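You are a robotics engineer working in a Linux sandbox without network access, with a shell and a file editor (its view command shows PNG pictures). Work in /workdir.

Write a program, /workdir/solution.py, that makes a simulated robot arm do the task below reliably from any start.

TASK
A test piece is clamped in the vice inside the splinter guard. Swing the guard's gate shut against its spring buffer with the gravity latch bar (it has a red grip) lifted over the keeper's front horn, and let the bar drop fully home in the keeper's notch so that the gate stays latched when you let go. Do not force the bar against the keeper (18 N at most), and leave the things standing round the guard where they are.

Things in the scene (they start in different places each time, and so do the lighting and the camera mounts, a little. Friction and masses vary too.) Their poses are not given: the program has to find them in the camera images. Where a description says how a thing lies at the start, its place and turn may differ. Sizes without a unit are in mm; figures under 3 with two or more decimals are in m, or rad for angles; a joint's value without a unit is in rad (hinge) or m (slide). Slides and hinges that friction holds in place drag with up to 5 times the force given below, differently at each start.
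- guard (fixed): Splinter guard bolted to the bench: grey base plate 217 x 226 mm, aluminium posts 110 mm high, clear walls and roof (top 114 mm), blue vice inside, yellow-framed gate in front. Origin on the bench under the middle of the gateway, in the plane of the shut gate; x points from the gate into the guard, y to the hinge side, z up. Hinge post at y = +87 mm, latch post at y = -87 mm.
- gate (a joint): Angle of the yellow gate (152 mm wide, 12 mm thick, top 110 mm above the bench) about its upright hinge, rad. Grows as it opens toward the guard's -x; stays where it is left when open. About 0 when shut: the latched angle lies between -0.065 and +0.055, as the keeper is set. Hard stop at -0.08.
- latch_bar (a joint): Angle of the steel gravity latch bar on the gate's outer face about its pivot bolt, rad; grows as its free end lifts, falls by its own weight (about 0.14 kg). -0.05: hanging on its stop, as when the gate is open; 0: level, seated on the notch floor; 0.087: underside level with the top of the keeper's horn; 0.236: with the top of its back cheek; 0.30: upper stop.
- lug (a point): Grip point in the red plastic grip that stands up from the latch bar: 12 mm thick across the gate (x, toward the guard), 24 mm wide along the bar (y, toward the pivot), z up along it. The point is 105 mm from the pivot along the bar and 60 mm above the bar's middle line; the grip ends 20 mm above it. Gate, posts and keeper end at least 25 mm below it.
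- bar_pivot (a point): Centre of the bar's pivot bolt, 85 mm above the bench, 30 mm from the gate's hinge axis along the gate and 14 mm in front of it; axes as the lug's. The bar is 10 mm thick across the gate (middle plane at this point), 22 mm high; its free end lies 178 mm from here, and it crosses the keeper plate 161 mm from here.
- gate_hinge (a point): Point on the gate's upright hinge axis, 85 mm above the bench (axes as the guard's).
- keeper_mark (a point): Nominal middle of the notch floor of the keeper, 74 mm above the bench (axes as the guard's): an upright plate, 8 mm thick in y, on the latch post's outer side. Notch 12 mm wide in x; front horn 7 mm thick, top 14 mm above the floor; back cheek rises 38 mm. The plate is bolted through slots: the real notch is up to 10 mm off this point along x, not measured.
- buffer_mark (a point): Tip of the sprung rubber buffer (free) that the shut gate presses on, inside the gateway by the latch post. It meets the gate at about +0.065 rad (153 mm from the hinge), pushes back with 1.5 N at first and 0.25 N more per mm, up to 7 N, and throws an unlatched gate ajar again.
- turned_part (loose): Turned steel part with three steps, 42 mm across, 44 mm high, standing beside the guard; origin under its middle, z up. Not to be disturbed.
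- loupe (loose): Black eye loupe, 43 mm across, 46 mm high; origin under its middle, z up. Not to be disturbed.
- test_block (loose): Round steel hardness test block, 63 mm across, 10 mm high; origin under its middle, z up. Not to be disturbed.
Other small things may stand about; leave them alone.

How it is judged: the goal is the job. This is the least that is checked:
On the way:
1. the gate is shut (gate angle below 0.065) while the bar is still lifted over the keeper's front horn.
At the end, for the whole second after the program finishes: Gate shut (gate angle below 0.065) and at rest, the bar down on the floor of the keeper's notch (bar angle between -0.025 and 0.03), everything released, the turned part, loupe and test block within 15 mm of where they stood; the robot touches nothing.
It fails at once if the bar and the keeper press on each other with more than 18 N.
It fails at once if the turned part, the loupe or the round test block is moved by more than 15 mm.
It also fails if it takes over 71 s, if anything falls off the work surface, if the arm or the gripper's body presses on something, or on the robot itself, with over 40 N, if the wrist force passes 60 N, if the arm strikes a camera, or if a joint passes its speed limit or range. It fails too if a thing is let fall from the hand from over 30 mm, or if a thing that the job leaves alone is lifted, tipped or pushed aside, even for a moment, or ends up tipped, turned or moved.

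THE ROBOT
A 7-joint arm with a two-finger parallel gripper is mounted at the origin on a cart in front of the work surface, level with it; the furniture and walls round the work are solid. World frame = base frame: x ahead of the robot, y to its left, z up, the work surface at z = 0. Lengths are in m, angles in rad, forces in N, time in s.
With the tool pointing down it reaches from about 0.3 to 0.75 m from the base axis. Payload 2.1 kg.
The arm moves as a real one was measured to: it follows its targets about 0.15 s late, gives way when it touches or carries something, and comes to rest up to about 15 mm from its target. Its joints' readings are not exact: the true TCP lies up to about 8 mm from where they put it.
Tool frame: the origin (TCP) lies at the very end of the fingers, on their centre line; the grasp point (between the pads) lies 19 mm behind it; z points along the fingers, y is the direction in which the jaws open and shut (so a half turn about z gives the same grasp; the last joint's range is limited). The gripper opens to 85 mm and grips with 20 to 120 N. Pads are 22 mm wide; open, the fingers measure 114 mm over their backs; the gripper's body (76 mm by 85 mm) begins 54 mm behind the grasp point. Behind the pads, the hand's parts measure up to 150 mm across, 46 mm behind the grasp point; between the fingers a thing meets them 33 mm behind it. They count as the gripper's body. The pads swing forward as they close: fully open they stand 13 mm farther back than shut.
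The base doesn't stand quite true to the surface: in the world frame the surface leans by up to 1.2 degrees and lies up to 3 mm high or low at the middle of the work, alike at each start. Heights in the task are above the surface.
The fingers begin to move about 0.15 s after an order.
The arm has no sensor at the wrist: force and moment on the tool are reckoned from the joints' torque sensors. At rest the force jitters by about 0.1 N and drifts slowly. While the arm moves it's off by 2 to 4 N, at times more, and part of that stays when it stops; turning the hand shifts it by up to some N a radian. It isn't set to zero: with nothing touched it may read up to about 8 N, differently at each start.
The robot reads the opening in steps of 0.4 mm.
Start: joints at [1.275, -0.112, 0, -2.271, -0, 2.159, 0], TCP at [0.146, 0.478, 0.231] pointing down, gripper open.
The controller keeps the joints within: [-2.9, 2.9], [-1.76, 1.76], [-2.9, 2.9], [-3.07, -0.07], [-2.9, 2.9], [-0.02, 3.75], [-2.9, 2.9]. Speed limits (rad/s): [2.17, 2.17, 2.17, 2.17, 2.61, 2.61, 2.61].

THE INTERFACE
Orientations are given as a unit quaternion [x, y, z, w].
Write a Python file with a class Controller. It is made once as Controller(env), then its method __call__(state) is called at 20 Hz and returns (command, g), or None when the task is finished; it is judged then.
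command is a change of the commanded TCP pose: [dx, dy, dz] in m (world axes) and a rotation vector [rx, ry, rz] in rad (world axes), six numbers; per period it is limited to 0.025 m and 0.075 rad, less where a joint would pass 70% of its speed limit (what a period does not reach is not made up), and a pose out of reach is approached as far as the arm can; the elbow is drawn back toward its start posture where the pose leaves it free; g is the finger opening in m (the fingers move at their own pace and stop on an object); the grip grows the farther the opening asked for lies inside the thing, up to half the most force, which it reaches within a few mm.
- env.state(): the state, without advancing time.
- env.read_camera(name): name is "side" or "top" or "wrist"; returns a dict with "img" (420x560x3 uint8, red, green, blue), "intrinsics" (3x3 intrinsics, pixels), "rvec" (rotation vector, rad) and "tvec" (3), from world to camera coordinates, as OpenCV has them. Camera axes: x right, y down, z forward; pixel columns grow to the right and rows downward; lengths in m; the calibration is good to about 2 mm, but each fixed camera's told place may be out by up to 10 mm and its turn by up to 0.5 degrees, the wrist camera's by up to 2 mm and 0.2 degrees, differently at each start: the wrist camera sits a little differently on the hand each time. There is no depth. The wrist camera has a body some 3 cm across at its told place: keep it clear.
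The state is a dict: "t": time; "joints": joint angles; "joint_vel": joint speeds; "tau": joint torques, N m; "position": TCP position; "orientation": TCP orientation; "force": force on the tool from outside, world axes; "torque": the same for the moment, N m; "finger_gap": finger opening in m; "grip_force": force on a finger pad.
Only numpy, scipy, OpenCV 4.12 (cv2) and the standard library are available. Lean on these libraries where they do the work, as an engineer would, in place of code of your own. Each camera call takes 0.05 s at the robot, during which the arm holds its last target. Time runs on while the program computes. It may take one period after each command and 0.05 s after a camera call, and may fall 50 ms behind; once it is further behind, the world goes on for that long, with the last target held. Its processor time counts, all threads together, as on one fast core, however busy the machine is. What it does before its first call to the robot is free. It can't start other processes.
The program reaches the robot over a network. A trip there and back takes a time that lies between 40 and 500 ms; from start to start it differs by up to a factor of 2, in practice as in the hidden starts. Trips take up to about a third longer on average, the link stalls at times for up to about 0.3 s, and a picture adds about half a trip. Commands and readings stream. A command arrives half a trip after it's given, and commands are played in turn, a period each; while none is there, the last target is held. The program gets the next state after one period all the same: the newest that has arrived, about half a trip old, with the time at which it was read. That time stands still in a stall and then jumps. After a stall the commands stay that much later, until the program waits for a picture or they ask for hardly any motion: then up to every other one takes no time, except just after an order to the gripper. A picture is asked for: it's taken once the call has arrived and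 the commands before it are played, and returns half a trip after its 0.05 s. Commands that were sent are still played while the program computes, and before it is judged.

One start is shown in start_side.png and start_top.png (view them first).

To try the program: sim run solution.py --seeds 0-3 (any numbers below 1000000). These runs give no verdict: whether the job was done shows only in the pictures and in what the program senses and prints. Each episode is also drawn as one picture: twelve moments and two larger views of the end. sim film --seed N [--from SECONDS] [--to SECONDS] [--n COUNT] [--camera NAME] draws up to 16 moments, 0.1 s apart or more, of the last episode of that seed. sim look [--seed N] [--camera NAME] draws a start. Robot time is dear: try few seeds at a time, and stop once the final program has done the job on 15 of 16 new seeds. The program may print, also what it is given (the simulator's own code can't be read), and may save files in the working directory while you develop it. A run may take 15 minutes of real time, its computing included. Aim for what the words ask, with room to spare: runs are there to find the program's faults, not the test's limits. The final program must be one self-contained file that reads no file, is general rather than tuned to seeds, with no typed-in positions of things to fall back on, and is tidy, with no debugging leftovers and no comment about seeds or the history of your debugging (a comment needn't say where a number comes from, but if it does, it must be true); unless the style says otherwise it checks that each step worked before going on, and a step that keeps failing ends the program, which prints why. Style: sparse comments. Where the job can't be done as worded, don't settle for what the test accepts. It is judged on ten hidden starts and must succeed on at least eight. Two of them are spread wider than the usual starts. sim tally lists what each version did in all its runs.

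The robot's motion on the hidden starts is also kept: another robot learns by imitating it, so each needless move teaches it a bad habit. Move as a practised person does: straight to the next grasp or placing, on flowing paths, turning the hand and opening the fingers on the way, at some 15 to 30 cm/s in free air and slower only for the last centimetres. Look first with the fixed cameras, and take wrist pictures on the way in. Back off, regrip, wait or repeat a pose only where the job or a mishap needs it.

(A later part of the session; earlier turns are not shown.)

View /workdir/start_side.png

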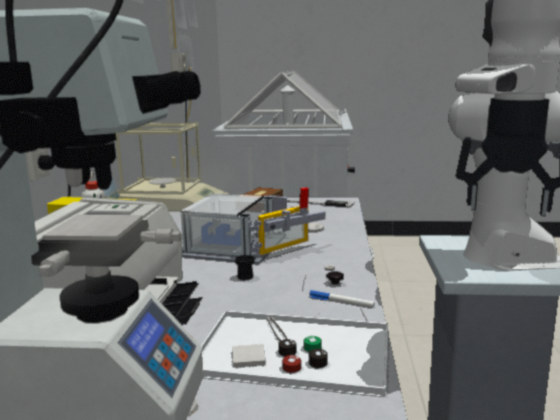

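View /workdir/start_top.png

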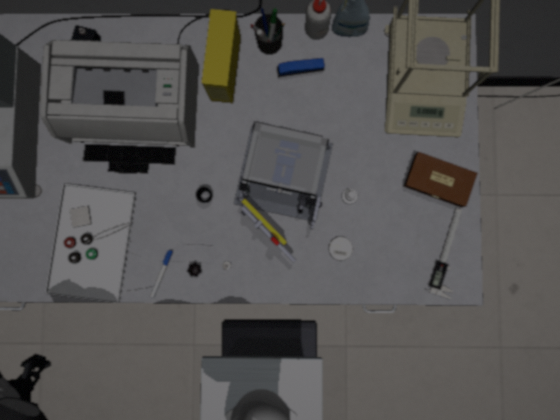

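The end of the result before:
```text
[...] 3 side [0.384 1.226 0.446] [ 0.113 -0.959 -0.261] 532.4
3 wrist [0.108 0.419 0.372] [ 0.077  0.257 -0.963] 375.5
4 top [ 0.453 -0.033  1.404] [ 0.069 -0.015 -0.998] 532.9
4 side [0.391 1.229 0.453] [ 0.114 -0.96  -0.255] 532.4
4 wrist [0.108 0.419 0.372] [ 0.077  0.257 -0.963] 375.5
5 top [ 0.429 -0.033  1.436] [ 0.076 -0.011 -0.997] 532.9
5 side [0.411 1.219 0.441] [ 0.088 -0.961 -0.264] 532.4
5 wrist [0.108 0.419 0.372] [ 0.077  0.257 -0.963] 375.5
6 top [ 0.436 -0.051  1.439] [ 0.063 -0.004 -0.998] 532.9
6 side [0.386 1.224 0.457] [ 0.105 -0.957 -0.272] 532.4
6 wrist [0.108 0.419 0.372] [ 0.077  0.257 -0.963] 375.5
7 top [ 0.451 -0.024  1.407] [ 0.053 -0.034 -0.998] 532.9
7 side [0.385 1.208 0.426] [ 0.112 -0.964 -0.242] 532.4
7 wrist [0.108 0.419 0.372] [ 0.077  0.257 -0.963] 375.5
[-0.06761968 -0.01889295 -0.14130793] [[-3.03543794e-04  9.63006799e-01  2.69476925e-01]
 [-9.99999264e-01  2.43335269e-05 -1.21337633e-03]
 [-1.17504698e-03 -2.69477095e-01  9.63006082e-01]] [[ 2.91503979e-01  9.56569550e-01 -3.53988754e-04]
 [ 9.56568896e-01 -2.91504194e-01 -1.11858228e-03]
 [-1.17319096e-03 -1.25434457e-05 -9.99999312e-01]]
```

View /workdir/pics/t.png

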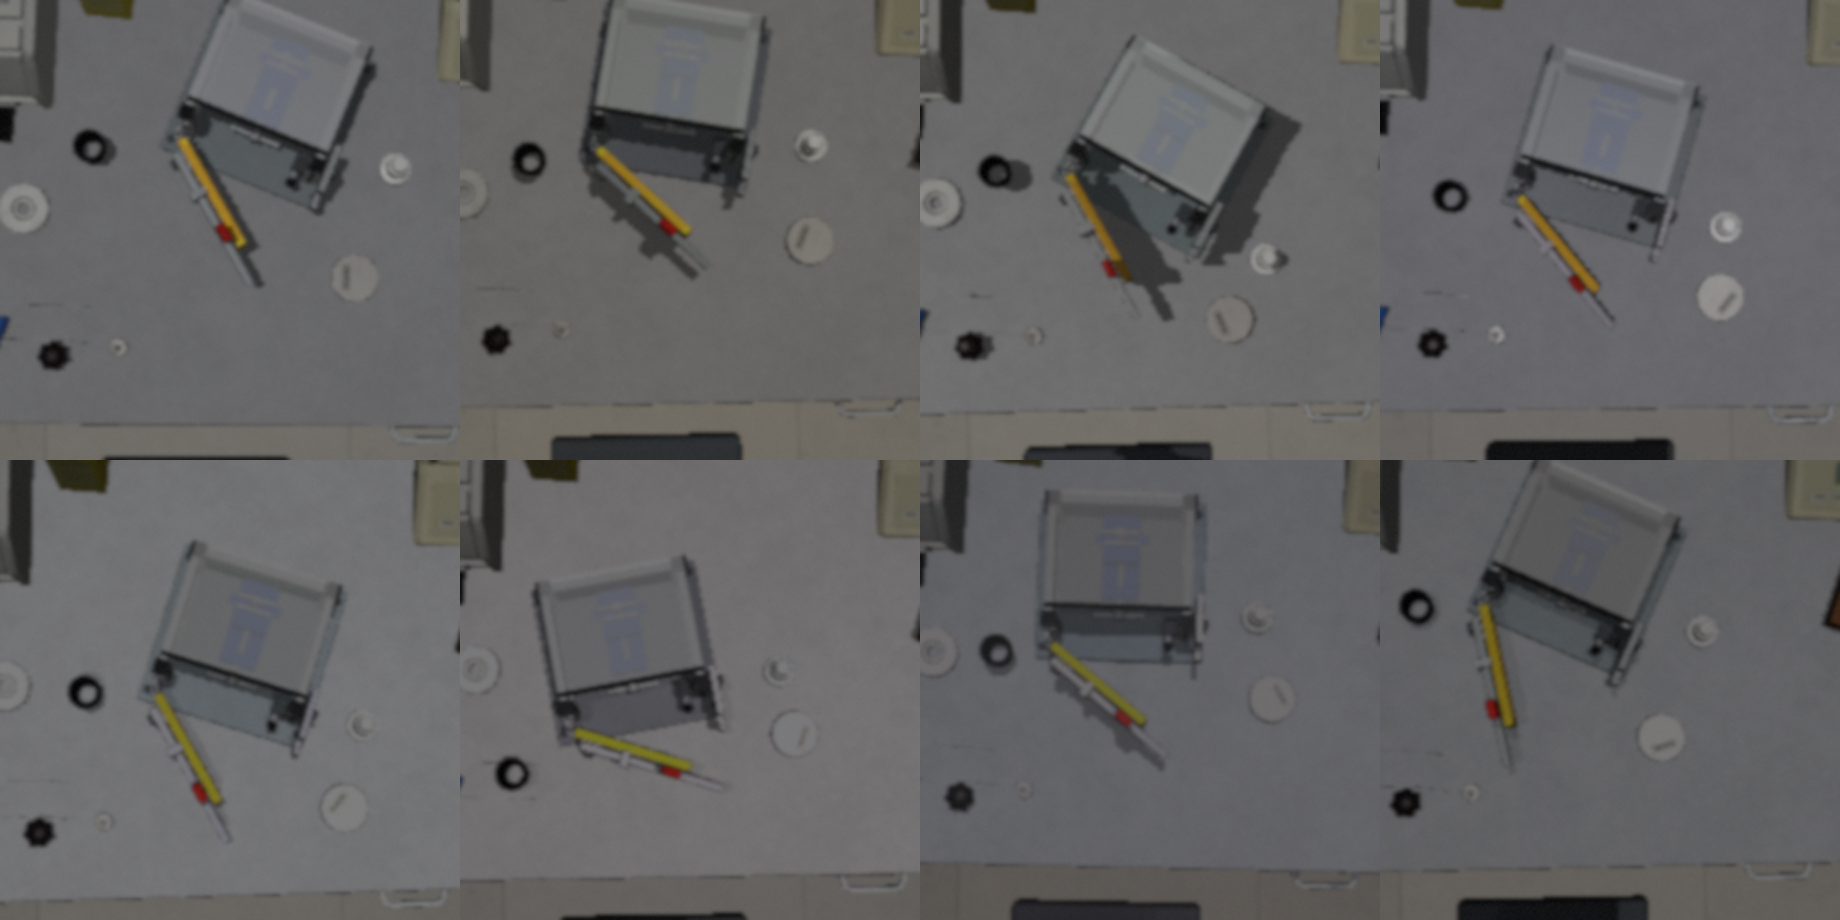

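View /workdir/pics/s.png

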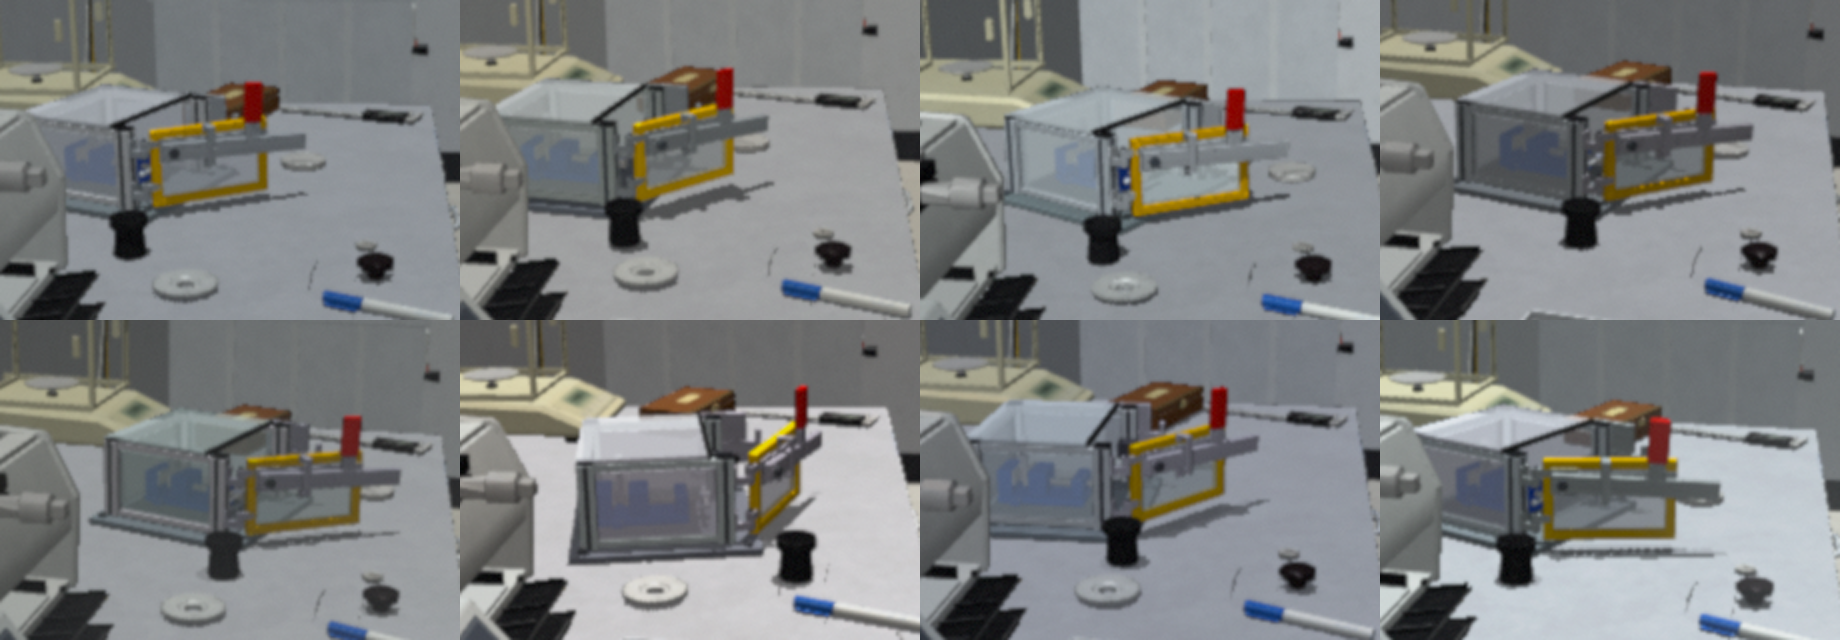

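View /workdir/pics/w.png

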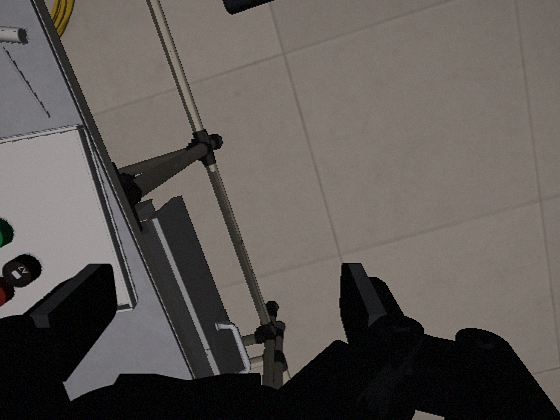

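```bash
cd /workdir; cat > coarse.py <<'E'
import numpy as np, cv2
from scipy.spatial.transform import Rotation as Ro
def back(c,uv,z):
    R=cv2.Rodrigues(c['rvec'])[0]; o=-R.T@c['tvec']
    d=np.c_[uv,np.ones(len(uv))]@np.linalg.inv(c['intrinsics']).T@R
    return o+d*((z-o[2])/d[:,2:])
def blobs(m,mn):
    n,l,s,_=cv2.connectedComponentsWithStats(m.astype(np.uint8))
    return [np.argwhere(l==i)[:,::-1].astype(float) for i in range(1,n) if s[i,4]>=mn]
def coarse(c):
    h,s,v=cv2.split(cv2.cvtColor(c['img'],cv2.COLOR_RGB2HSV))
    Y=(h>12)&(h<38)&(s>120)&(v>35); Rd=((h<8)|(h>170))&(s>120)&(v>30)
    reds=[back(c,b,.155).mean(0)[:2] for b in blobs(Rd,8)]
    best=None
    for b in blobs(Y,60):
        P=back(c,b,.105)[:,:2]; m=P.mean(0); u=np.linalg.svd(P-m,full_matrices=False)[2][0]
        for r in reds:
            uu=u*np.sign((m-r)@u); n=np.array([uu[1],-uu[0]])
            a=(P-m)@uu; L=np.ptp(a); w=((P-m)@n).std()
            e=abs(L-.152)+abs((m-r)@uu-.05)+abs((m-r)@n-.014)+w
            if best is None or e<best[0]: best=(e,r,np.arctan2(uu[1],uu[0]),L,(m-r)@uu,(m-r)@n)
    return best
E
python -c "
from coarse import *;import pickle
for k in range(8): print(coarse(pickle.load(open(f'data/s{k}.pkl','rb'))['top']))"
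cp coarse.py ex1.py; cat >> ex1.py <<'E'
import pickle, os
def down(y): return Ro.from_euler('z',y)*Ro.from_euler('x',np.pi)
class Controller:
    def __init__(s, env):
        s.env=env; s.st=env.state(); s.p=s.st['position'].copy(); s.R=Ro.from_quat(s.st['orientation']); s.g=.085
        s.log=[]; s.pics=[]; s.gen=s.run()
    def __call__(s,st):
        s.st=st; s.log.append((st,s.p.copy(),s.R.as_quat()))
        return next(s.gen,None)
    def move(s,p,R,T):
        p0,R0=s.p.copy(),s.R; rv=(R*R0.inv()).as_rotvec(); n=int(T*20)
        for i in range(1,n+1):
            x=i/n; k=x**3*(10-15*x+6*x*x)
            pn=p0+k*(p-p0); Rn=Ro.from_rotvec(k*rv)*R0
            c=np.r_[pn-s.p,(Rn*s.R.inv()).as_rotvec()]; s.p,s.R=pn,Rn
            yield c,s.g
    def pic(s):
        c=s.env.read_camera('wrist'); c['state']=s.env.state(); c['k']=len(s.log); s.pics.append(c)
    def run(s):
        top=s.env.read_camera('top'); e,r,yaw,*_=coarse(top)
        u=np.array([np.cos(yaw),np.sin(yaw),0]); n=np.array([u[1],-u[0],0]); r=np.r_[r,0]
        s.g=.05
        yield from s.move(r+[0,0,.25],down(yaw),2.6); s.pic()
        yield from s.move(s.p,s.R,.6); s.pic()
        yield from s.move(r+[0,0,.19],down(yaw),.8); yield from s.move(s.p,s.R,.4); s.pic()
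        H=r+u*.132+n*.014
        for a in (.4,.8):
            Z=Ro.from_euler('z',a)
            yield from s.move(H+Z.apply(r-H)+[0,0,.19],Z*down(yaw),1.); yield from s.move(s.p,s.R,.4); s.pic()
        d=np.array([1,0,0])
        for i in range(40):
            s.p=s.p+d*.0004; yield np.r_[d*.0004,0,0,0],s.g
        for i in range(40):
            s.p=s.p-[0,0,-.0004]; yield np.r_[0,0,.0004,0,0,0],s.g
        s.pic()
        k=len([f for f in os.listdir('/workdir/data') if f[0]=='e'])
        pickle.dump((top,s.pics,s.log),open(f'/workdir/data/e{k}.pkl','wb'))
E
sim run ex1.py --seeds 0-1
cat > v2.py <<'E'
import pickle, cv2, numpy as np
from scipy.spatial.transform import Rotation as Ro
np.set_printoptions(precision=1,suppress=True,linewidth=200)
for k in (0,1):
    top,pics,log=pickle.load(open(f'data/e{k}.pkl','rb'))
    I=[c['img'] for c in pics]
    cv2.imwrite(f'pics/e{k}.png',np.vstack([np.hstack(I[:3]),np.hstack(I[3:])])[...,::-1])
    for c in pics:
        R=cv2.Rodrigues(c['rvec'])[0];Rt=Ro.from_quat(c['state']['orientation']).as_matrix()
        print(c['k'],c['state']['t'],1e3*Rt.T@(-R.T@c['tvec']-c['state']['position']),1e3*Ro.from_matrix(Rt.T@R.T).as_rotvec())
    if k==0:
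      for i,(st,p,q) in enumerate(log):
        if i%3==0: print(i,round(st['t'],2),p*1e3,(st['position']-p)*1e3,1e3*(Ro.from_quat(st['orientation'])*Ro.from_quat(q).inv()).as_rotvec(),st['force'],round(st['finger_gap'],4))
E
python v2.py
```

View /workdir/pics/e0.png

View /workdir/pics/e1.png

```text
(np.float64(0.00982144903991209), array([ 0.53841874, -0.04054775]), np.float64(0.5149029995484455), np.float64(0.15450006996546392), np.float64(0.05208849128876134), np.float64(0.015285403625817387))
(np.float64(0.007439724182948561), array([ 0.50949461, -0.03385588]), np.float64(0.8021394713656693), np.float64(0.15130886112593456), np.float64(0.05291676887456095), np.float64(0.014023048057528903))
(np.float64(0.011569678384302812), array([ 0.48244128, -0.01042405]), np.float64(0.4811873924672786), np.float64(0.15150131749499454), np.float64(0.056896170489091555), np.float64(0.013275689664173385))
(np.float64(0.009341747333916598), array([ 0.45739835, -0.02426963]), np.float64(0.6666973999608294), np.float64(0.1501006140543201), np.float64(0.05290986462731834), np.float64(0.013116479184666399))
(np.float64(0.009022789926036274), array([ 0.42224128, -0.02872912]), np.float64(0.4687798780487999), np.float64(0.148187315986208), np.float64(0.05022377813520082), np.float64(0.012233195770651677))
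(np.float64(0.011067135406076883), array([ 0.43069898, -0.03893636]), np.float64(1.2419152867217793), np.float64(0.1482339112189037), np.float64(0.05226801153525785), np.float64(0.012227399048513821))
(np.float64(0.007595795724753681), array([ 0.48464871, -0.04121235]), np.float64(0.8878507305187007), np.float64(0.1497274995826784), np.float64(0.05151661191604059), np.float64(0.013060431878019092))
(np.float64(0.006453203520665701), array([0.49780587, 0.05577142]), np.float64(0.19118965207042163), np.float64(0.1509536057723101), np.float64(0.05065862805794312), np.float64(0.013401786651705746))
seed 0: ran (16.57 s)
  peaks (forces smoothed over 0.04 s; joint_speed as a share of its limit): {'wrist_N': 1.67, 'joint_speed': 0.33}
seed 1: ran (15.43 s)
  peaks (forces smoothed over 0.04 s; joint_speed as a share of its limit): {'wrist_N': 1.07, 'joint_speed': 0.32}
seed 0 drawn, picture: /workdir/pics/film_10_0.png
seed 1 drawn, picture: /workdir/pics/film_10_1.png
2 run
53 3.2833 [ -68.9  -19.6 -141.3] [ -213.1   215.8 -1560.6]
65 4.325 [ -67.6  -18.9 -141.4] [ -213.6   215.7 -1560.3]
89 5.9417 [ -67.7  -18.9 -141.3] [ -213.1   215.  -1560.3]
117 7.7417 [ -67.5  -19.  -141.4] [ -212.9   214.3 -1560.1]
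145 9.6083 [ -67.6  -18.9 -141.5] [ -212.3   214.1 -1560. ]
225 14.0167 [ -67.6  -19.2 -140.5] [ -213.2   214.7 -1560.3]
0 0.0 [145.6 477.8 230.7] [0. 0. 0.] [0. 0. 0.] [-0.2 -4.1 -1.2] 0.0854
3 0.41 [146.2 476.9 230.8] [-0.6  0.9 -0. ] [0.  0.  0.8] [-0.2 -4.1 -1.2] 0.0854
6 0.54 [150.3 471.2 231. ] [-4.7  6.6 -0.2] [-0.   0.   6.1] [-0.2 -4.  -1.2] 0.0854
9 0.71 [159.9 457.6 231.5] [-14.3  20.1  -0.8] [-0.   0.  18.6] [-0.3 -4.1 -1.4] 0.0787
12 0.87 [176.3 434.6 232.4] [-30.   42.5  -2. ] [-0.9  0.4 38.3] [-1.  -3.6 -0.9] 0.0566
15 1.02 [199.5 402.  233.6] [-46.4  69.8  -6. ] [-6.4  3.5 52.5] [-1.7 -2.5 -0.1] 0.0498
18 1.16 [229.  360.5 235.2] [-63.5  99.1  -9.2] [-10.4   7.9  71. ] [-0.  -2.4 -1.3] 0.0498
21 1.32 [263.5 311.9 237. ] [-75.5 121.7  -9.8] [-9.6 11.1 87. ] [-0.7 -1.8  1. ] 0.0498
24 1.47 [301.4 258.7 239. ] [-84.9 139.   -9.6] [ -6.7   9.8 101.4] [-0.7 -2.9 -1.7] 0.0498
27 1.59 [340.6 203.5 241.1] [-96.4 156.5  -9.9] [ -5.3   9.1 117.7] [ 0.4 -2.  -2.6] 0.0498
30 1.77 [379.2 149.3 243.1] [-93.9 151.6  -8.9] [ -0.3   8.2 114.5] [-1.2 -4.2 -2.1] 0.0498
33 1.93 [415.1  98.9 245. ] [-93.  147.3  -8.1] [  4.    3.1 112.3] [-0.3 -3.   0.1] 0.0498
36 2.08 [446.4  54.9 246.7] [-86.5 133.3  -8. ] [  9.6  -2.4 101.3] [-0.9 -5.2 -2.8] 0.0498
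39 2.23 [471.8  19.1 248. ] [-79.6 113.3  -5.7] [ 20.1 -10.   85.9] [-0.1 -3.7 -1.3] 0.0498
42 2.38 [490.5  -7.2 249. ] [-68.7  90.9  -0.9] [ 28.2 -20.4  67.6] [-1.6 -3.4 -1.5] 0.0498
45 2.52 [502.3 -23.8 249.6] [-54.3  65.9   0.7] [ 14.  -25.1  51.5] [-2.9 -4.4 -1.4] 0.0498
48 2.67 [508.  -31.8 249.9] [-36.5  40.1   0.5] [ -0.8 -23.1  31.3] [-2.5 -5.  -1.6] 0.0498
51 2.82 [509.5 -33.8 250. ] [-19.5  19.5  -0.1] [ -7.3 -20.4  12.4] [-2.4 -3.6 -2.2] 0.0498
54 3.39 [509.5 -33.9 250. ] [ 1.  -0.6 -1.4] [-12.  -18.3  -7.9] [-3.3 -3.2 -0.7] 0.0498
57 3.55 [509.5 -33.9 250. ] [ 1.  -0.9 -1.3] [-12.1 -18.5  -8.2] [-2.8 -2.9 -1. ] 0.0498
60 3.7 [509.5 -33.9 250. ] [ 1.  -0.9 -1.2] [-11.9 -18.7  -8.2] [-3.  -3.  -1.3] 0.0498
63 3.84 [509.5 -33.9 250. ] [ 1.1 -0.6 -0.8] [-11.6 -19.3  -8.1] [-3.1 -2.4 -1.5] 0.0498
66 4.42 [509.5 -33.9 249. ] [ 0.9 -1.1  0.1] [-12.9 -18.5  -8.3] [-3.5 -2.3 -1.9] 0.0498
69 4.58 [509.5 -33.9 239.2] [ 0.9 -1.1  9.9] [-13.  -18.4  -8.3] [-3.4 -2.4 -1.9] 0.0498
72 4.73 [509.5 -33.9 220. ] [ 0.9 -1.  29. ] [-12.9 -18.4  -8.3] [-3.6 -2.4 -1.9] 0.0498
75 4.88 [509.5 -33.9 200.8] [ 0.3 -1.  45.6] [-13.1 -13.1  -8.4] [-2.8 -3.2  0.1] 0.0498
78 5.03 [509.5 -33.9 191. ] [-3.5 -1.  44. ] [-13.8   7.7  -8.5] [-2.3 -4.2  0.4] 0.0498
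81 5.18 [509.5 -33.9 190. ] [-4.8 -0.9 25.6] [-14.7  16.6  -8.1] [-2.4 -3.   0.9] 0.0498
84 5.33 [509.5 -33.9 190. ] [-4.8 -1.2  6.8] [-16.7  20.3  -7.8] [-2.3 -2.3 -0.8] 0.0498
87 5.48 [509.5 -33.9 190. ] [-3.4 -1.5 -1.8] [-18.   19.7  -7.7] [-2.4 -4.1 -0.3] 0.0498
90 6.03 [509.8 -34.1 190. ] [-2.8 -1.4 -1.5] [-16.9  16.2 -11.5] [-3.2 -4.3  0.5] 0.0498
93 6.17 [513.8 -37.3 190. ] [-6.7  1.7 -1.5] [-17.2  15.8 -49.5] [-3.2 -4.2  0.4] 0.0498
96 6.35 [522.6 -44.3 190. ] [-15.5   8.8  -1.5] [ -17.9   15.  -134.4] [-3.5 -4.2  0.2] 0.0498
99 6.5 [533.9 -53.4 190. ] [-26.3  17.   -1.3] [ -17.9   12.1 -230.7] [-2.5 -4.1 -0.1] 0.0498
102 6.65 [544.  -61.4 190. ] [-33.7  21.    0.7] [ -15.7    6.3 -285.1] [-1.4 -2.5 -0. ] 0.0498
105 6.78 [549.6 -65.9 190. ] [-32.   18.4   2.8] [ -13.5   -0.7 -268.1] [-1.7 -3.3 -0.2] 0.0498
108 6.94 [550.7 -66.8 190. ] [-20.6   9.    2.6] [ -13.3   -5.8 -173.4] [ 0.7 -2.7 -0.6] 0.0498
111 7.1 [550.7 -66.8 190. ] [-8.9  1.2  0.5] [-14.9  -8.  -81.2] [-0.  -4.7 -1.1] 0.0498
114 7.23 [550.7 -66.8 190. ] [-3.1 -1.6 -0.9] [-16.   -8.7 -35.1] [-0.2 -4.6 -1.2] 0.0498
117 7.78 [550.8 -66.8 190. ] [-0.9 -0.9 -1.2] [-13.8  -9.6 -10.4] [-1.4 -4.3 -0.5] 0.0498
120 7.93 [553.6 -67.6 190. ] [-3.7 -0.1 -1.1] [-13.5  -9.8 -33. ] [-1.3 -4.2 -0.4] 0.0498
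123 8.1 [562.6 -70.1 190. ] [-12.7   2.6  -1.1] [ -13.1  -10.3 -103.8] [-1.2 -4.3 -0.2] 0.0498
126 8.24 [576.1 -73.9 190. ] [-25.8   6.4  -0.8] [ -12.2  -11.7 -205. ] [-1.3 -3.7 -0.5] 0.0498
129 8.4 [589.5 -77.7 190. ] [-36.3   9.2   0.5] [ -11.7  -16.2 -283.7] [-1.6 -3.6 -0.3] 0.0498
132 8.55 [598.5 -80.2 190. ] [-35.8   8.4   1.8] [ -13.9  -24.3 -286.2] [-1.3 -2.9  0.2] 0.0498
135 8.68 [601.4 -81.1 190. ] [-26.8   5.4   1.7] [ -16.5  -30.6 -228.7] [-0.4 -3.4 -0.7] 0.0498
138 8.86 [601.5 -81.1 190. ] [-10.3   0.5   0.1] [ -19.6  -29.6 -110.4] [ 0.6 -1.9  0.8] 0.0498
141 9.0 [601.5 -81.1 190. ] [-2.1 -1.7 -1.1] [-20.6 -25.4 -48.2] [ 0.9 -1.4 -1.5] 0.0498
144 9.14 [601.5 -81.1 190. ] [ 0.8 -2.1 -1.6] [-19.7 -21.5 -21.2] [ 1.6 -2.6 -1.1] 0.0498
147 9.74 [602.7 -81.1 190. ] [-0.2 -1.1 -1.3] [-15.6 -19.4 -11.1] [ 1.5 -2.  -0.6] 0.0498
150 9.89 [603.9 -81.1 190. ] [-1.4 -1.1 -1.3] [-15.6 -19.4 -11. ] [ 1.4 -2.1 -0.8] 0.0498
153 10.06 [605.1 -81.1 190. ] [-2.4 -0.9 -1. ] [-15.3 -20.  -10.7] [ 1.3 -2.  -0.8] 0.0498
156 10.21 [606.3 -81.1 190. ] [-2.8 -0.7 -0.4] [-14.5 -20.8 -10.4] [ 1.9 -2.4 -0.7] 0.0498
159 10.32 [607.5 -81.1 190. ] [-3.2 -0.6 -0.4] [-13.9 -21.2 -10.2] [ 1.7 -2.5 -0.5] 0.0498
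162 10.5 [608.7 -81.1 190. ] [-2.9 -0.5 -0.6] [-13.1 -21.3  -9.9] [ 2.3 -1.9 -0.2] 0.0498
165 10.65 [609.9 -81.1 190. ] [-2.9 -0.4 -0.7] [-12.5 -21.3  -9.6] [ 2.3 -1.9 -0.7] 0.0498
168 10.81 [611.1 -81.1 190. ] [-2.9 -0.2 -0.6] [-11.8 -21.4  -9.3] [ 2.6 -2.3 -0.6] 0.0498
171 10.96 [612.3 -81.1 190. ] [-2.9 -0.1 -0.6] [-11.1 -21.5  -9. ] [ 2.9 -1.9 -0.8] 0.0498
174 11.11 [613.5 -81.1 190. ] [-2.9 -0.  -0.6] [-10.5 -21.6  -8.7] [ 3.  -1.5 -1.2] 0.0498
177 11.23 [614.7 -81.1 190. ] [-3.1  0.1 -0.6] [-10.  -21.6  -8.5] [ 2.7 -2.3 -1.1] 0.0498
180 11.4 [615.9 -81.1 190. ] [-2.9  0.2 -0.6] [ -9.4 -21.7  -8.2] [ 3.1 -2.3 -1. ] 0.0498
183 11.55 [617.1 -81.1 190. ] [-2.9  0.2 -0.6] [ -8.9 -21.7  -7.9] [ 3.4 -2.4 -0.9] 0.0498
186 11.71 [617.5 -81.1 190.8] [-2.1  0.4 -1.4] [ -8.3 -21.8  -7.6] [ 3.  -2.8 -1.5] 0.0498
189 11.84 [617.5 -81.1 192. ] [-1.   0.4 -2.6] [ -7.9 -21.8  -7.4] [ 2.7 -3.3 -1.5] 0.0498
192 12.01 [617.5 -81.1 193.2] [ 0.3  0.5 -3.7] [ -7.3 -21.8  -7.1] [ 3.1 -3.4 -1.8] 0.0498
195 12.16 [617.5 -81.1 194.4] [ 0.8  0.5 -4.1] [ -6.8 -21.5  -7.1] [ 3.2 -3.5 -1.6] 0.0498
198 12.3 [617.5 -81.1 195.6] [ 1.1  0.5 -4.3] [ -6.2 -21.3  -7.1] [ 2.8 -3.2 -1.1] 0.0498
201 12.43 [617.5 -81.1 196.8] [ 1.4  0.6 -4.7] [ -5.8 -21.1  -7.1] [ 2.4 -3.6 -0.8] 0.0498
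204 12.57 [617.5 -81.1 198. ] [ 1.7  0.6 -5. ] [ -5.3 -20.9  -7.1] [ 2.3 -2.9 -0.3] 0.0498
207 12.76 [617.5 -81.1 199.2] [ 2.1  0.7 -5.1] [ -4.7 -20.6  -7.1] [ 1.6 -2.5  0.1] 0.0498
210 12.91 [617.5 -81.1 200.4] [ 2.4  0.7 -5.4] [ -4.2 -20.4  -7. ] [ 2.1 -2.5 -0.5] 0.0498
213 13.04 [617.5 -81.1 201.6] [ 2.6  0.7 -5.8] [ -3.8 -20.2  -7. ] [ 2.1 -2.8 -0.1] 0.0498
216 13.2 [617.5 -81.1 202.8] [ 3.   0.8 -6. ] [ -3.4 -20.   -7. ] [ 1.5 -2.9 -0.1] 0.0498
219 13.36 [617.5 -81.1 204. ] [ 3.3  0.8 -6.2] [ -3.  -19.7  -7. ] [ 2.1 -2.6  0.1] 0.0498
222 13.49 [617.5 -81.1 205.2] [ 3.5  0.8 -6.6] [ -2.7 -19.6  -7. ] [ 2.2 -2.3  0.3] 0.0498
53 3.5667 [ -69.1  -18.9 -140.7] [ -216.4   216.3 -1561.4]
65 4.7583 [ -67.5  -18.9 -141.2] [ -213.1   215.4 -1560.6]
89 6.5417 [ -67.6  -18.9 -141.4] [ -213.4   214.1 -1560.5]
117 8.5333 [ -67.4  -19.1 -141.4] [ -212.9   213.5 -1560.4]
145 10.525 [ -67.4  -18.9 -141.5] [ -212.4   213.7 -1560.1]
225 15.1 [ -67.6  -19.2 -140.3] [ -213.3   214.6 -1560.4]
```

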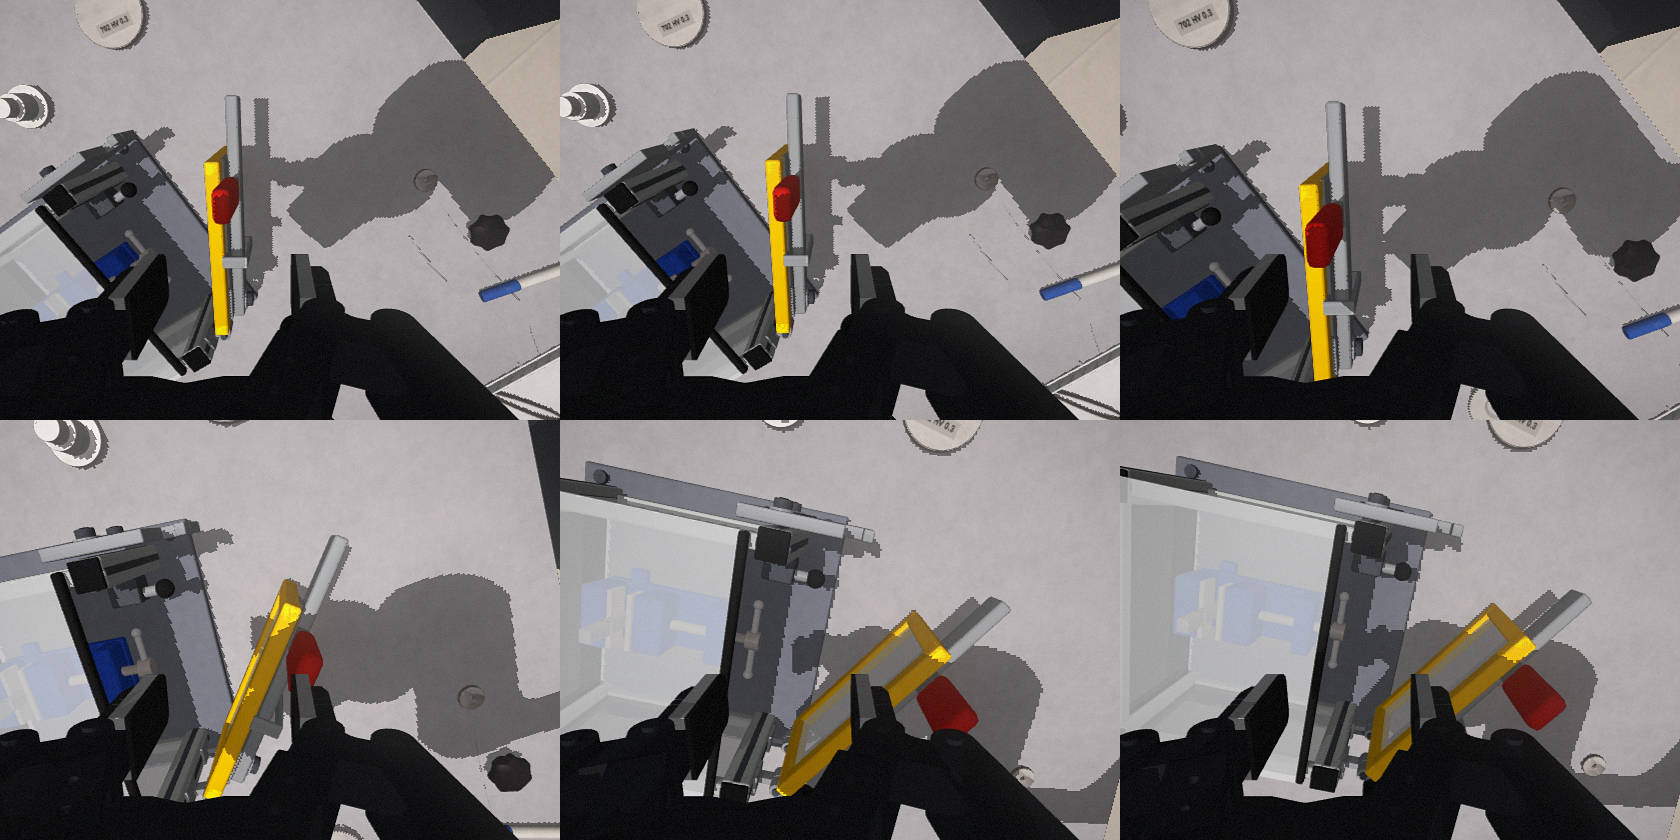

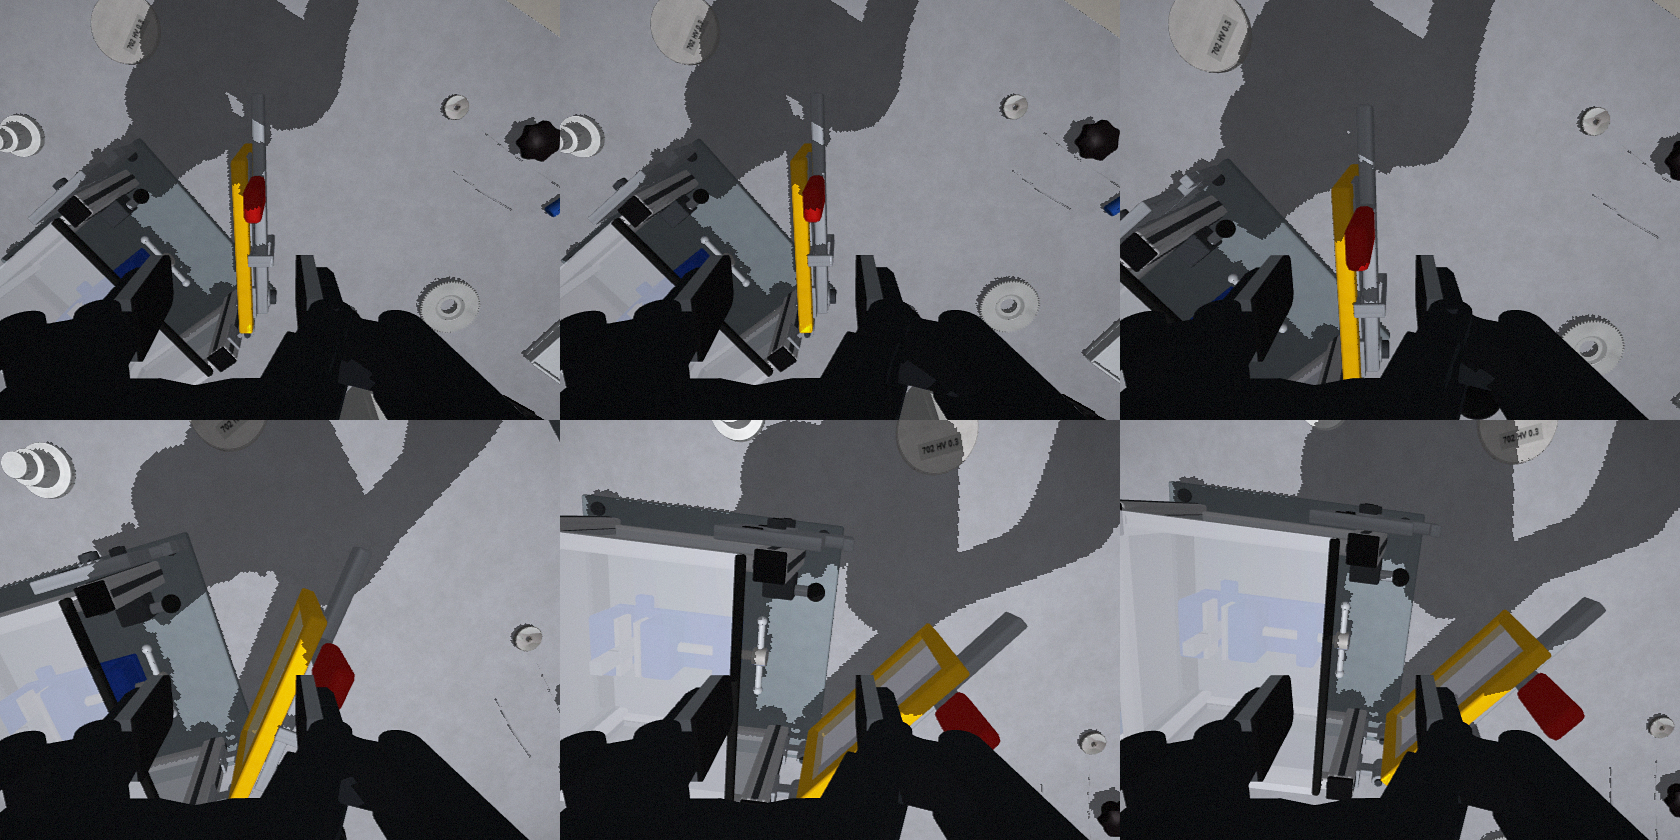

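```bash
cd /workdir; cat > v3.py <<'E'
import pickle, cv2, numpy as np
top,pics,log=pickle.load(open(f'data/e0.pkl','rb'))
def z(i,x0,y0,x1,y1,f): 
    im=(255*(pics[i]['img'][y0:y1,x0:x1]/255.)**.7).astype(np.uint8)
    return cv2.resize(im,None,fx=f,fy=f,interpolation=cv2.INTER_CUBIC)[...,::-1]
cv2.imwrite('pics/a.png',np.hstack([z(1,0,80,280,380,3),z(4,140,60,460,360,3)]))
cv2.imwrite('pics/b.png',np.hstack([z(3,20,80,360,400,3),z(2,0,90,280,410,3)]))
E
python v3.py; sim film --seed 1 --from 5 --to 9 --n 2 --camera side
```

View /workdir/pics/a.png

View /workdir/pics/b.png

View /workdir/pics/film_10_1.png

```text
picture: /workdir/pics/part_0_1.png
```

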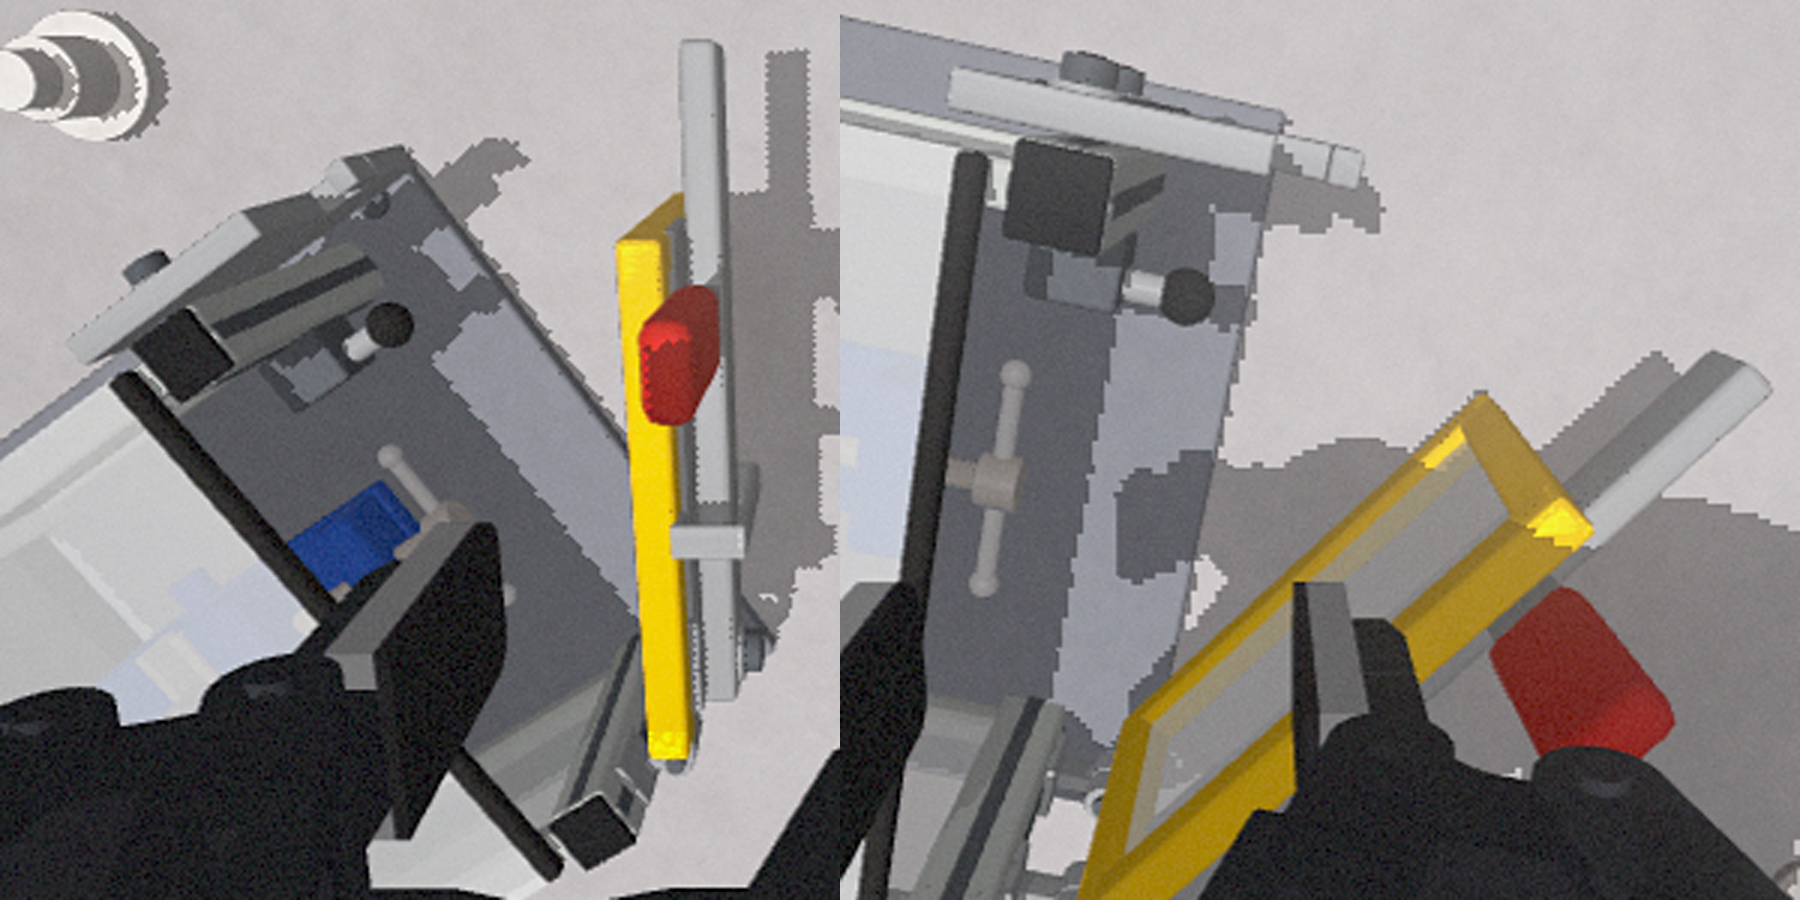

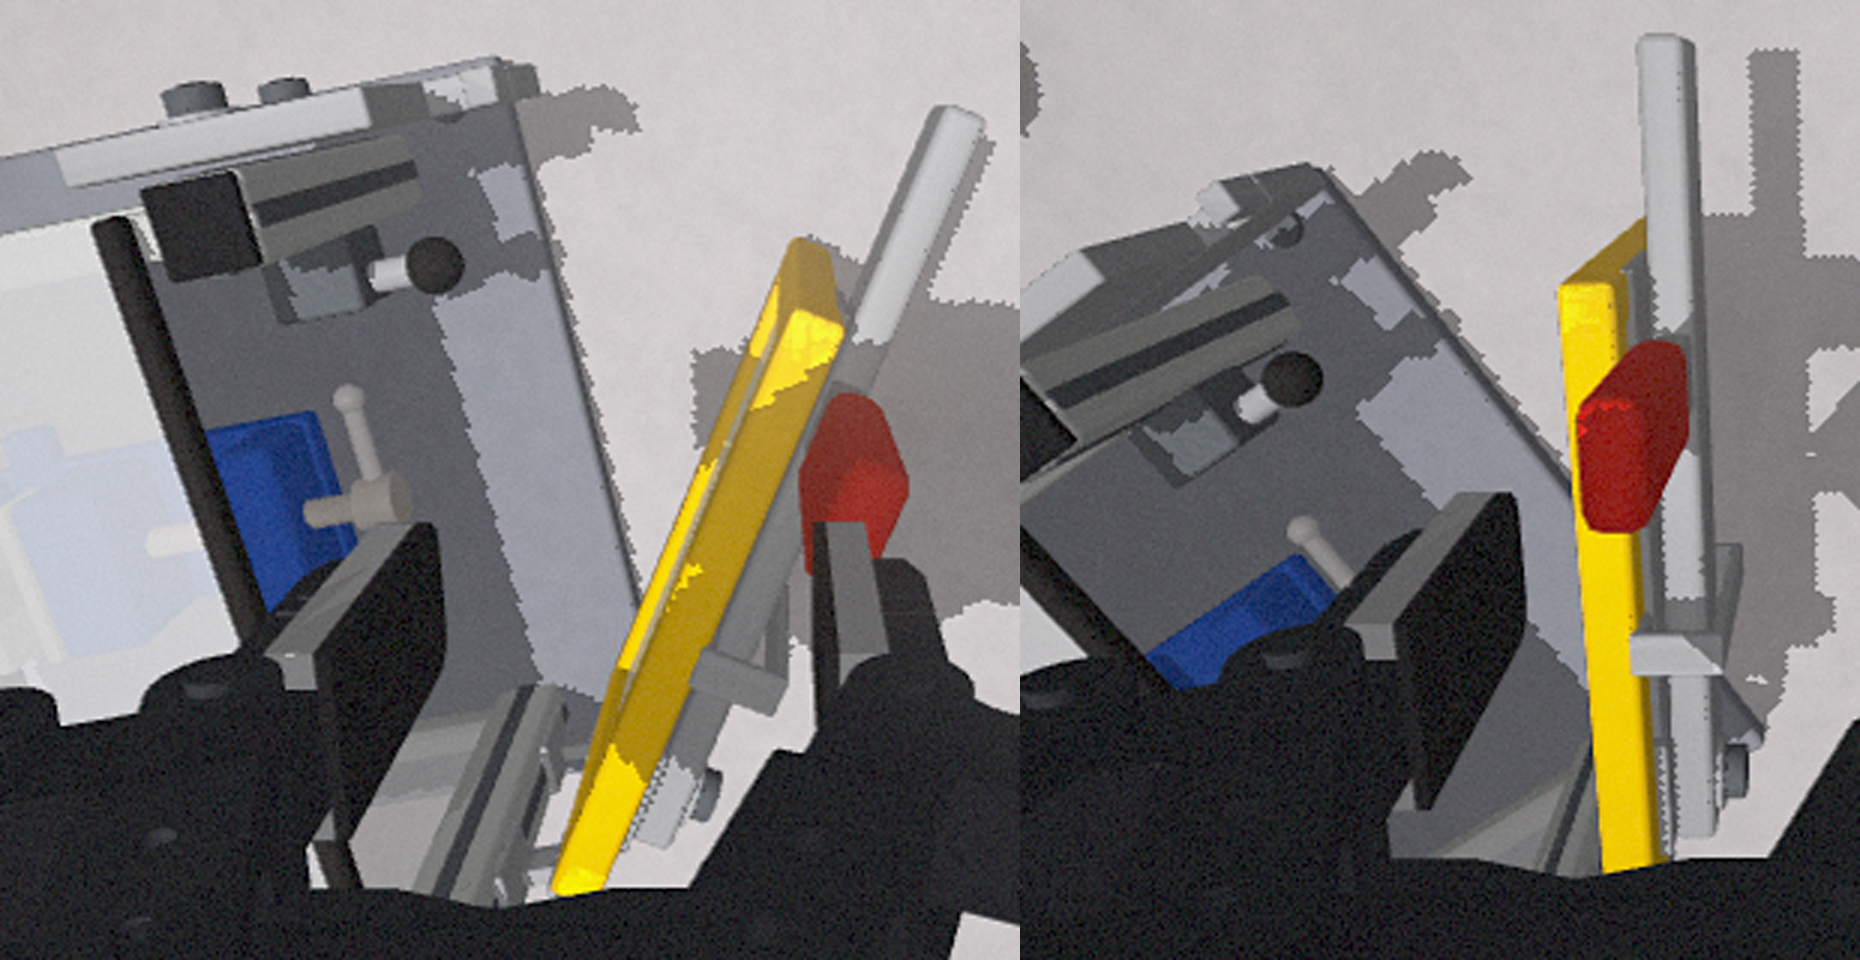

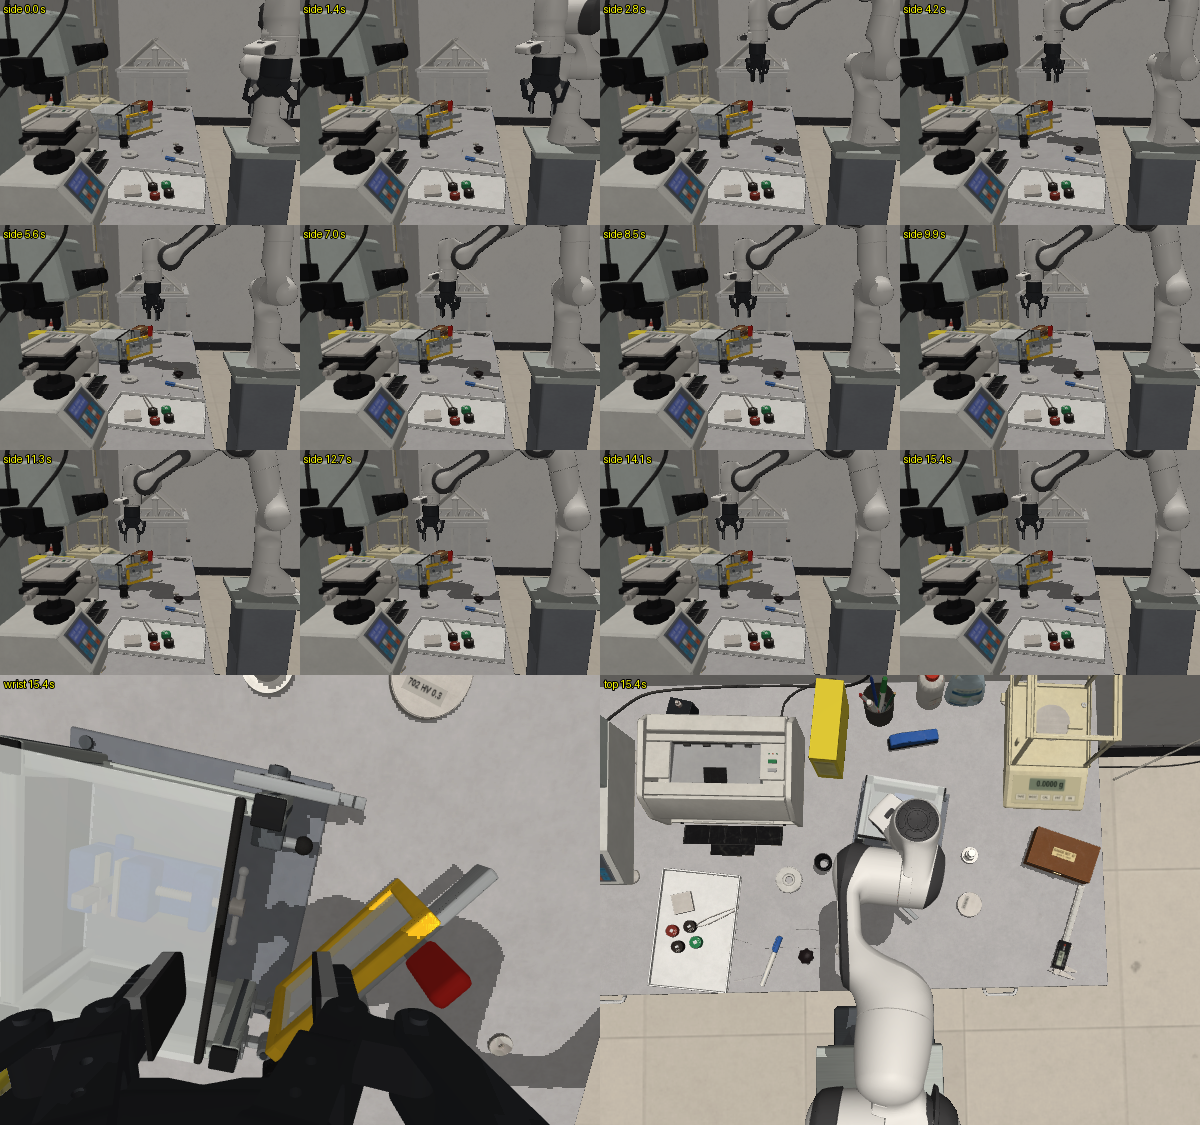

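```bash
cd /workdir; cat > tri.py <<'E'
from coarse import *; import pickle
np.set_printoptions(precision=1,suppress=True)
top,pics,log=pickle.load(open(f'data/e0.pkl','rb'))
def a1(x,y): return (1,(x+.5)/3-.5,80+(y+.5)/3-.5)
def a4(x,y): return (4,140+(x-840+.5)/3-.5,60+(y+.5)/3-.5)
def b3(x,y): return (3,20+(x+.5)/3-.5,80+(y+.5)/3-.5)
def b2(x,y): return (2,(x-1020+.5)/3-.5,90+(y+.5)/3-.5)
def tri(*o):
    A=0;b=0
    for i,u,v in o:
        c=pics[i];R=cv2.Rodrigues(c['rvec'])[0];p=-R.T@c['tvec'];d=R.T@np.linalg.solve(c['intrinsics'],[u,v,1]);d/=np.linalg.norm(d)
        M=np.eye(3)-np.outer(d,d);A=A+M;b=b+M@p
    return np.linalg.solve(A,b)*1e3
P=dict(cap=tri(a1(183,353),a4(1058,196),b3(202,226)),buf=tri(a1(390,325),a4(1187,296),b3(435,265),b2(1292,379)),
strip=tri(a1(121,376),a4(973,152),b3(109,219)),cheek=tri(a1(254,224),a4(1273,153),b3(366,105)),gatefree=tri(a1(642,241),a4(1578,518),b3(817,317),b2(1588,285)),gatebot=tri(a4(1478,395),b3(797,238)),horn=tri(a1(336,178),a4(1346,166),b3(478,84)))
z=P['cap'][2]/1e3
def bk(o,z): return back(pics[o[0]],np.array([o[1:]]),z)[0]*1e3
P['cap2']=bk(a1(594,832),z);P['strip2']=bk(a1(555,873),P['strip'][2]/1e3);P['gateh']=bk(a1(668,759),P['gatefree'][2]/1e3)
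y=P['cap2']-P['cap'];print(np.linalg.norm(y));y/=np.linalg.norm(y);x=np.array([y[1],-y[0],0]);o=(P['cap']+P['cap2'])/2
for k,v in P.items(): print(k,v,np.array([(v-o)@x,(v-o)@y]))
E
python tri.py
```

```text
173.31370116537917
cap [ 623.5 -136.3  113.5] [  0.  -86.7]
buf [ 603.1 -110.6   62.7] [-24.7 -64.9]
strip [ 639.3 -144.   114.4] [ 16.9 -91.4]
cheek [ 583.3 -144.7  113.3] [ -38.1 -102. ]
gatefree [518.6 -73.8 109.3] [-114.4  -43.8]
gatebot [522.  -77.   10.2] [-110.4  -46.3]
horn [ 567.9 -142.3   92.3] [ -53.6 -102.4]
cap2 [654.3  34.2 113.5] [-0.  86.7]
strip2 [672.4  35.4 114.4] [17.6 91.1]
gateh [623.5  33.9 109.3] [-30.3  80.9]
```

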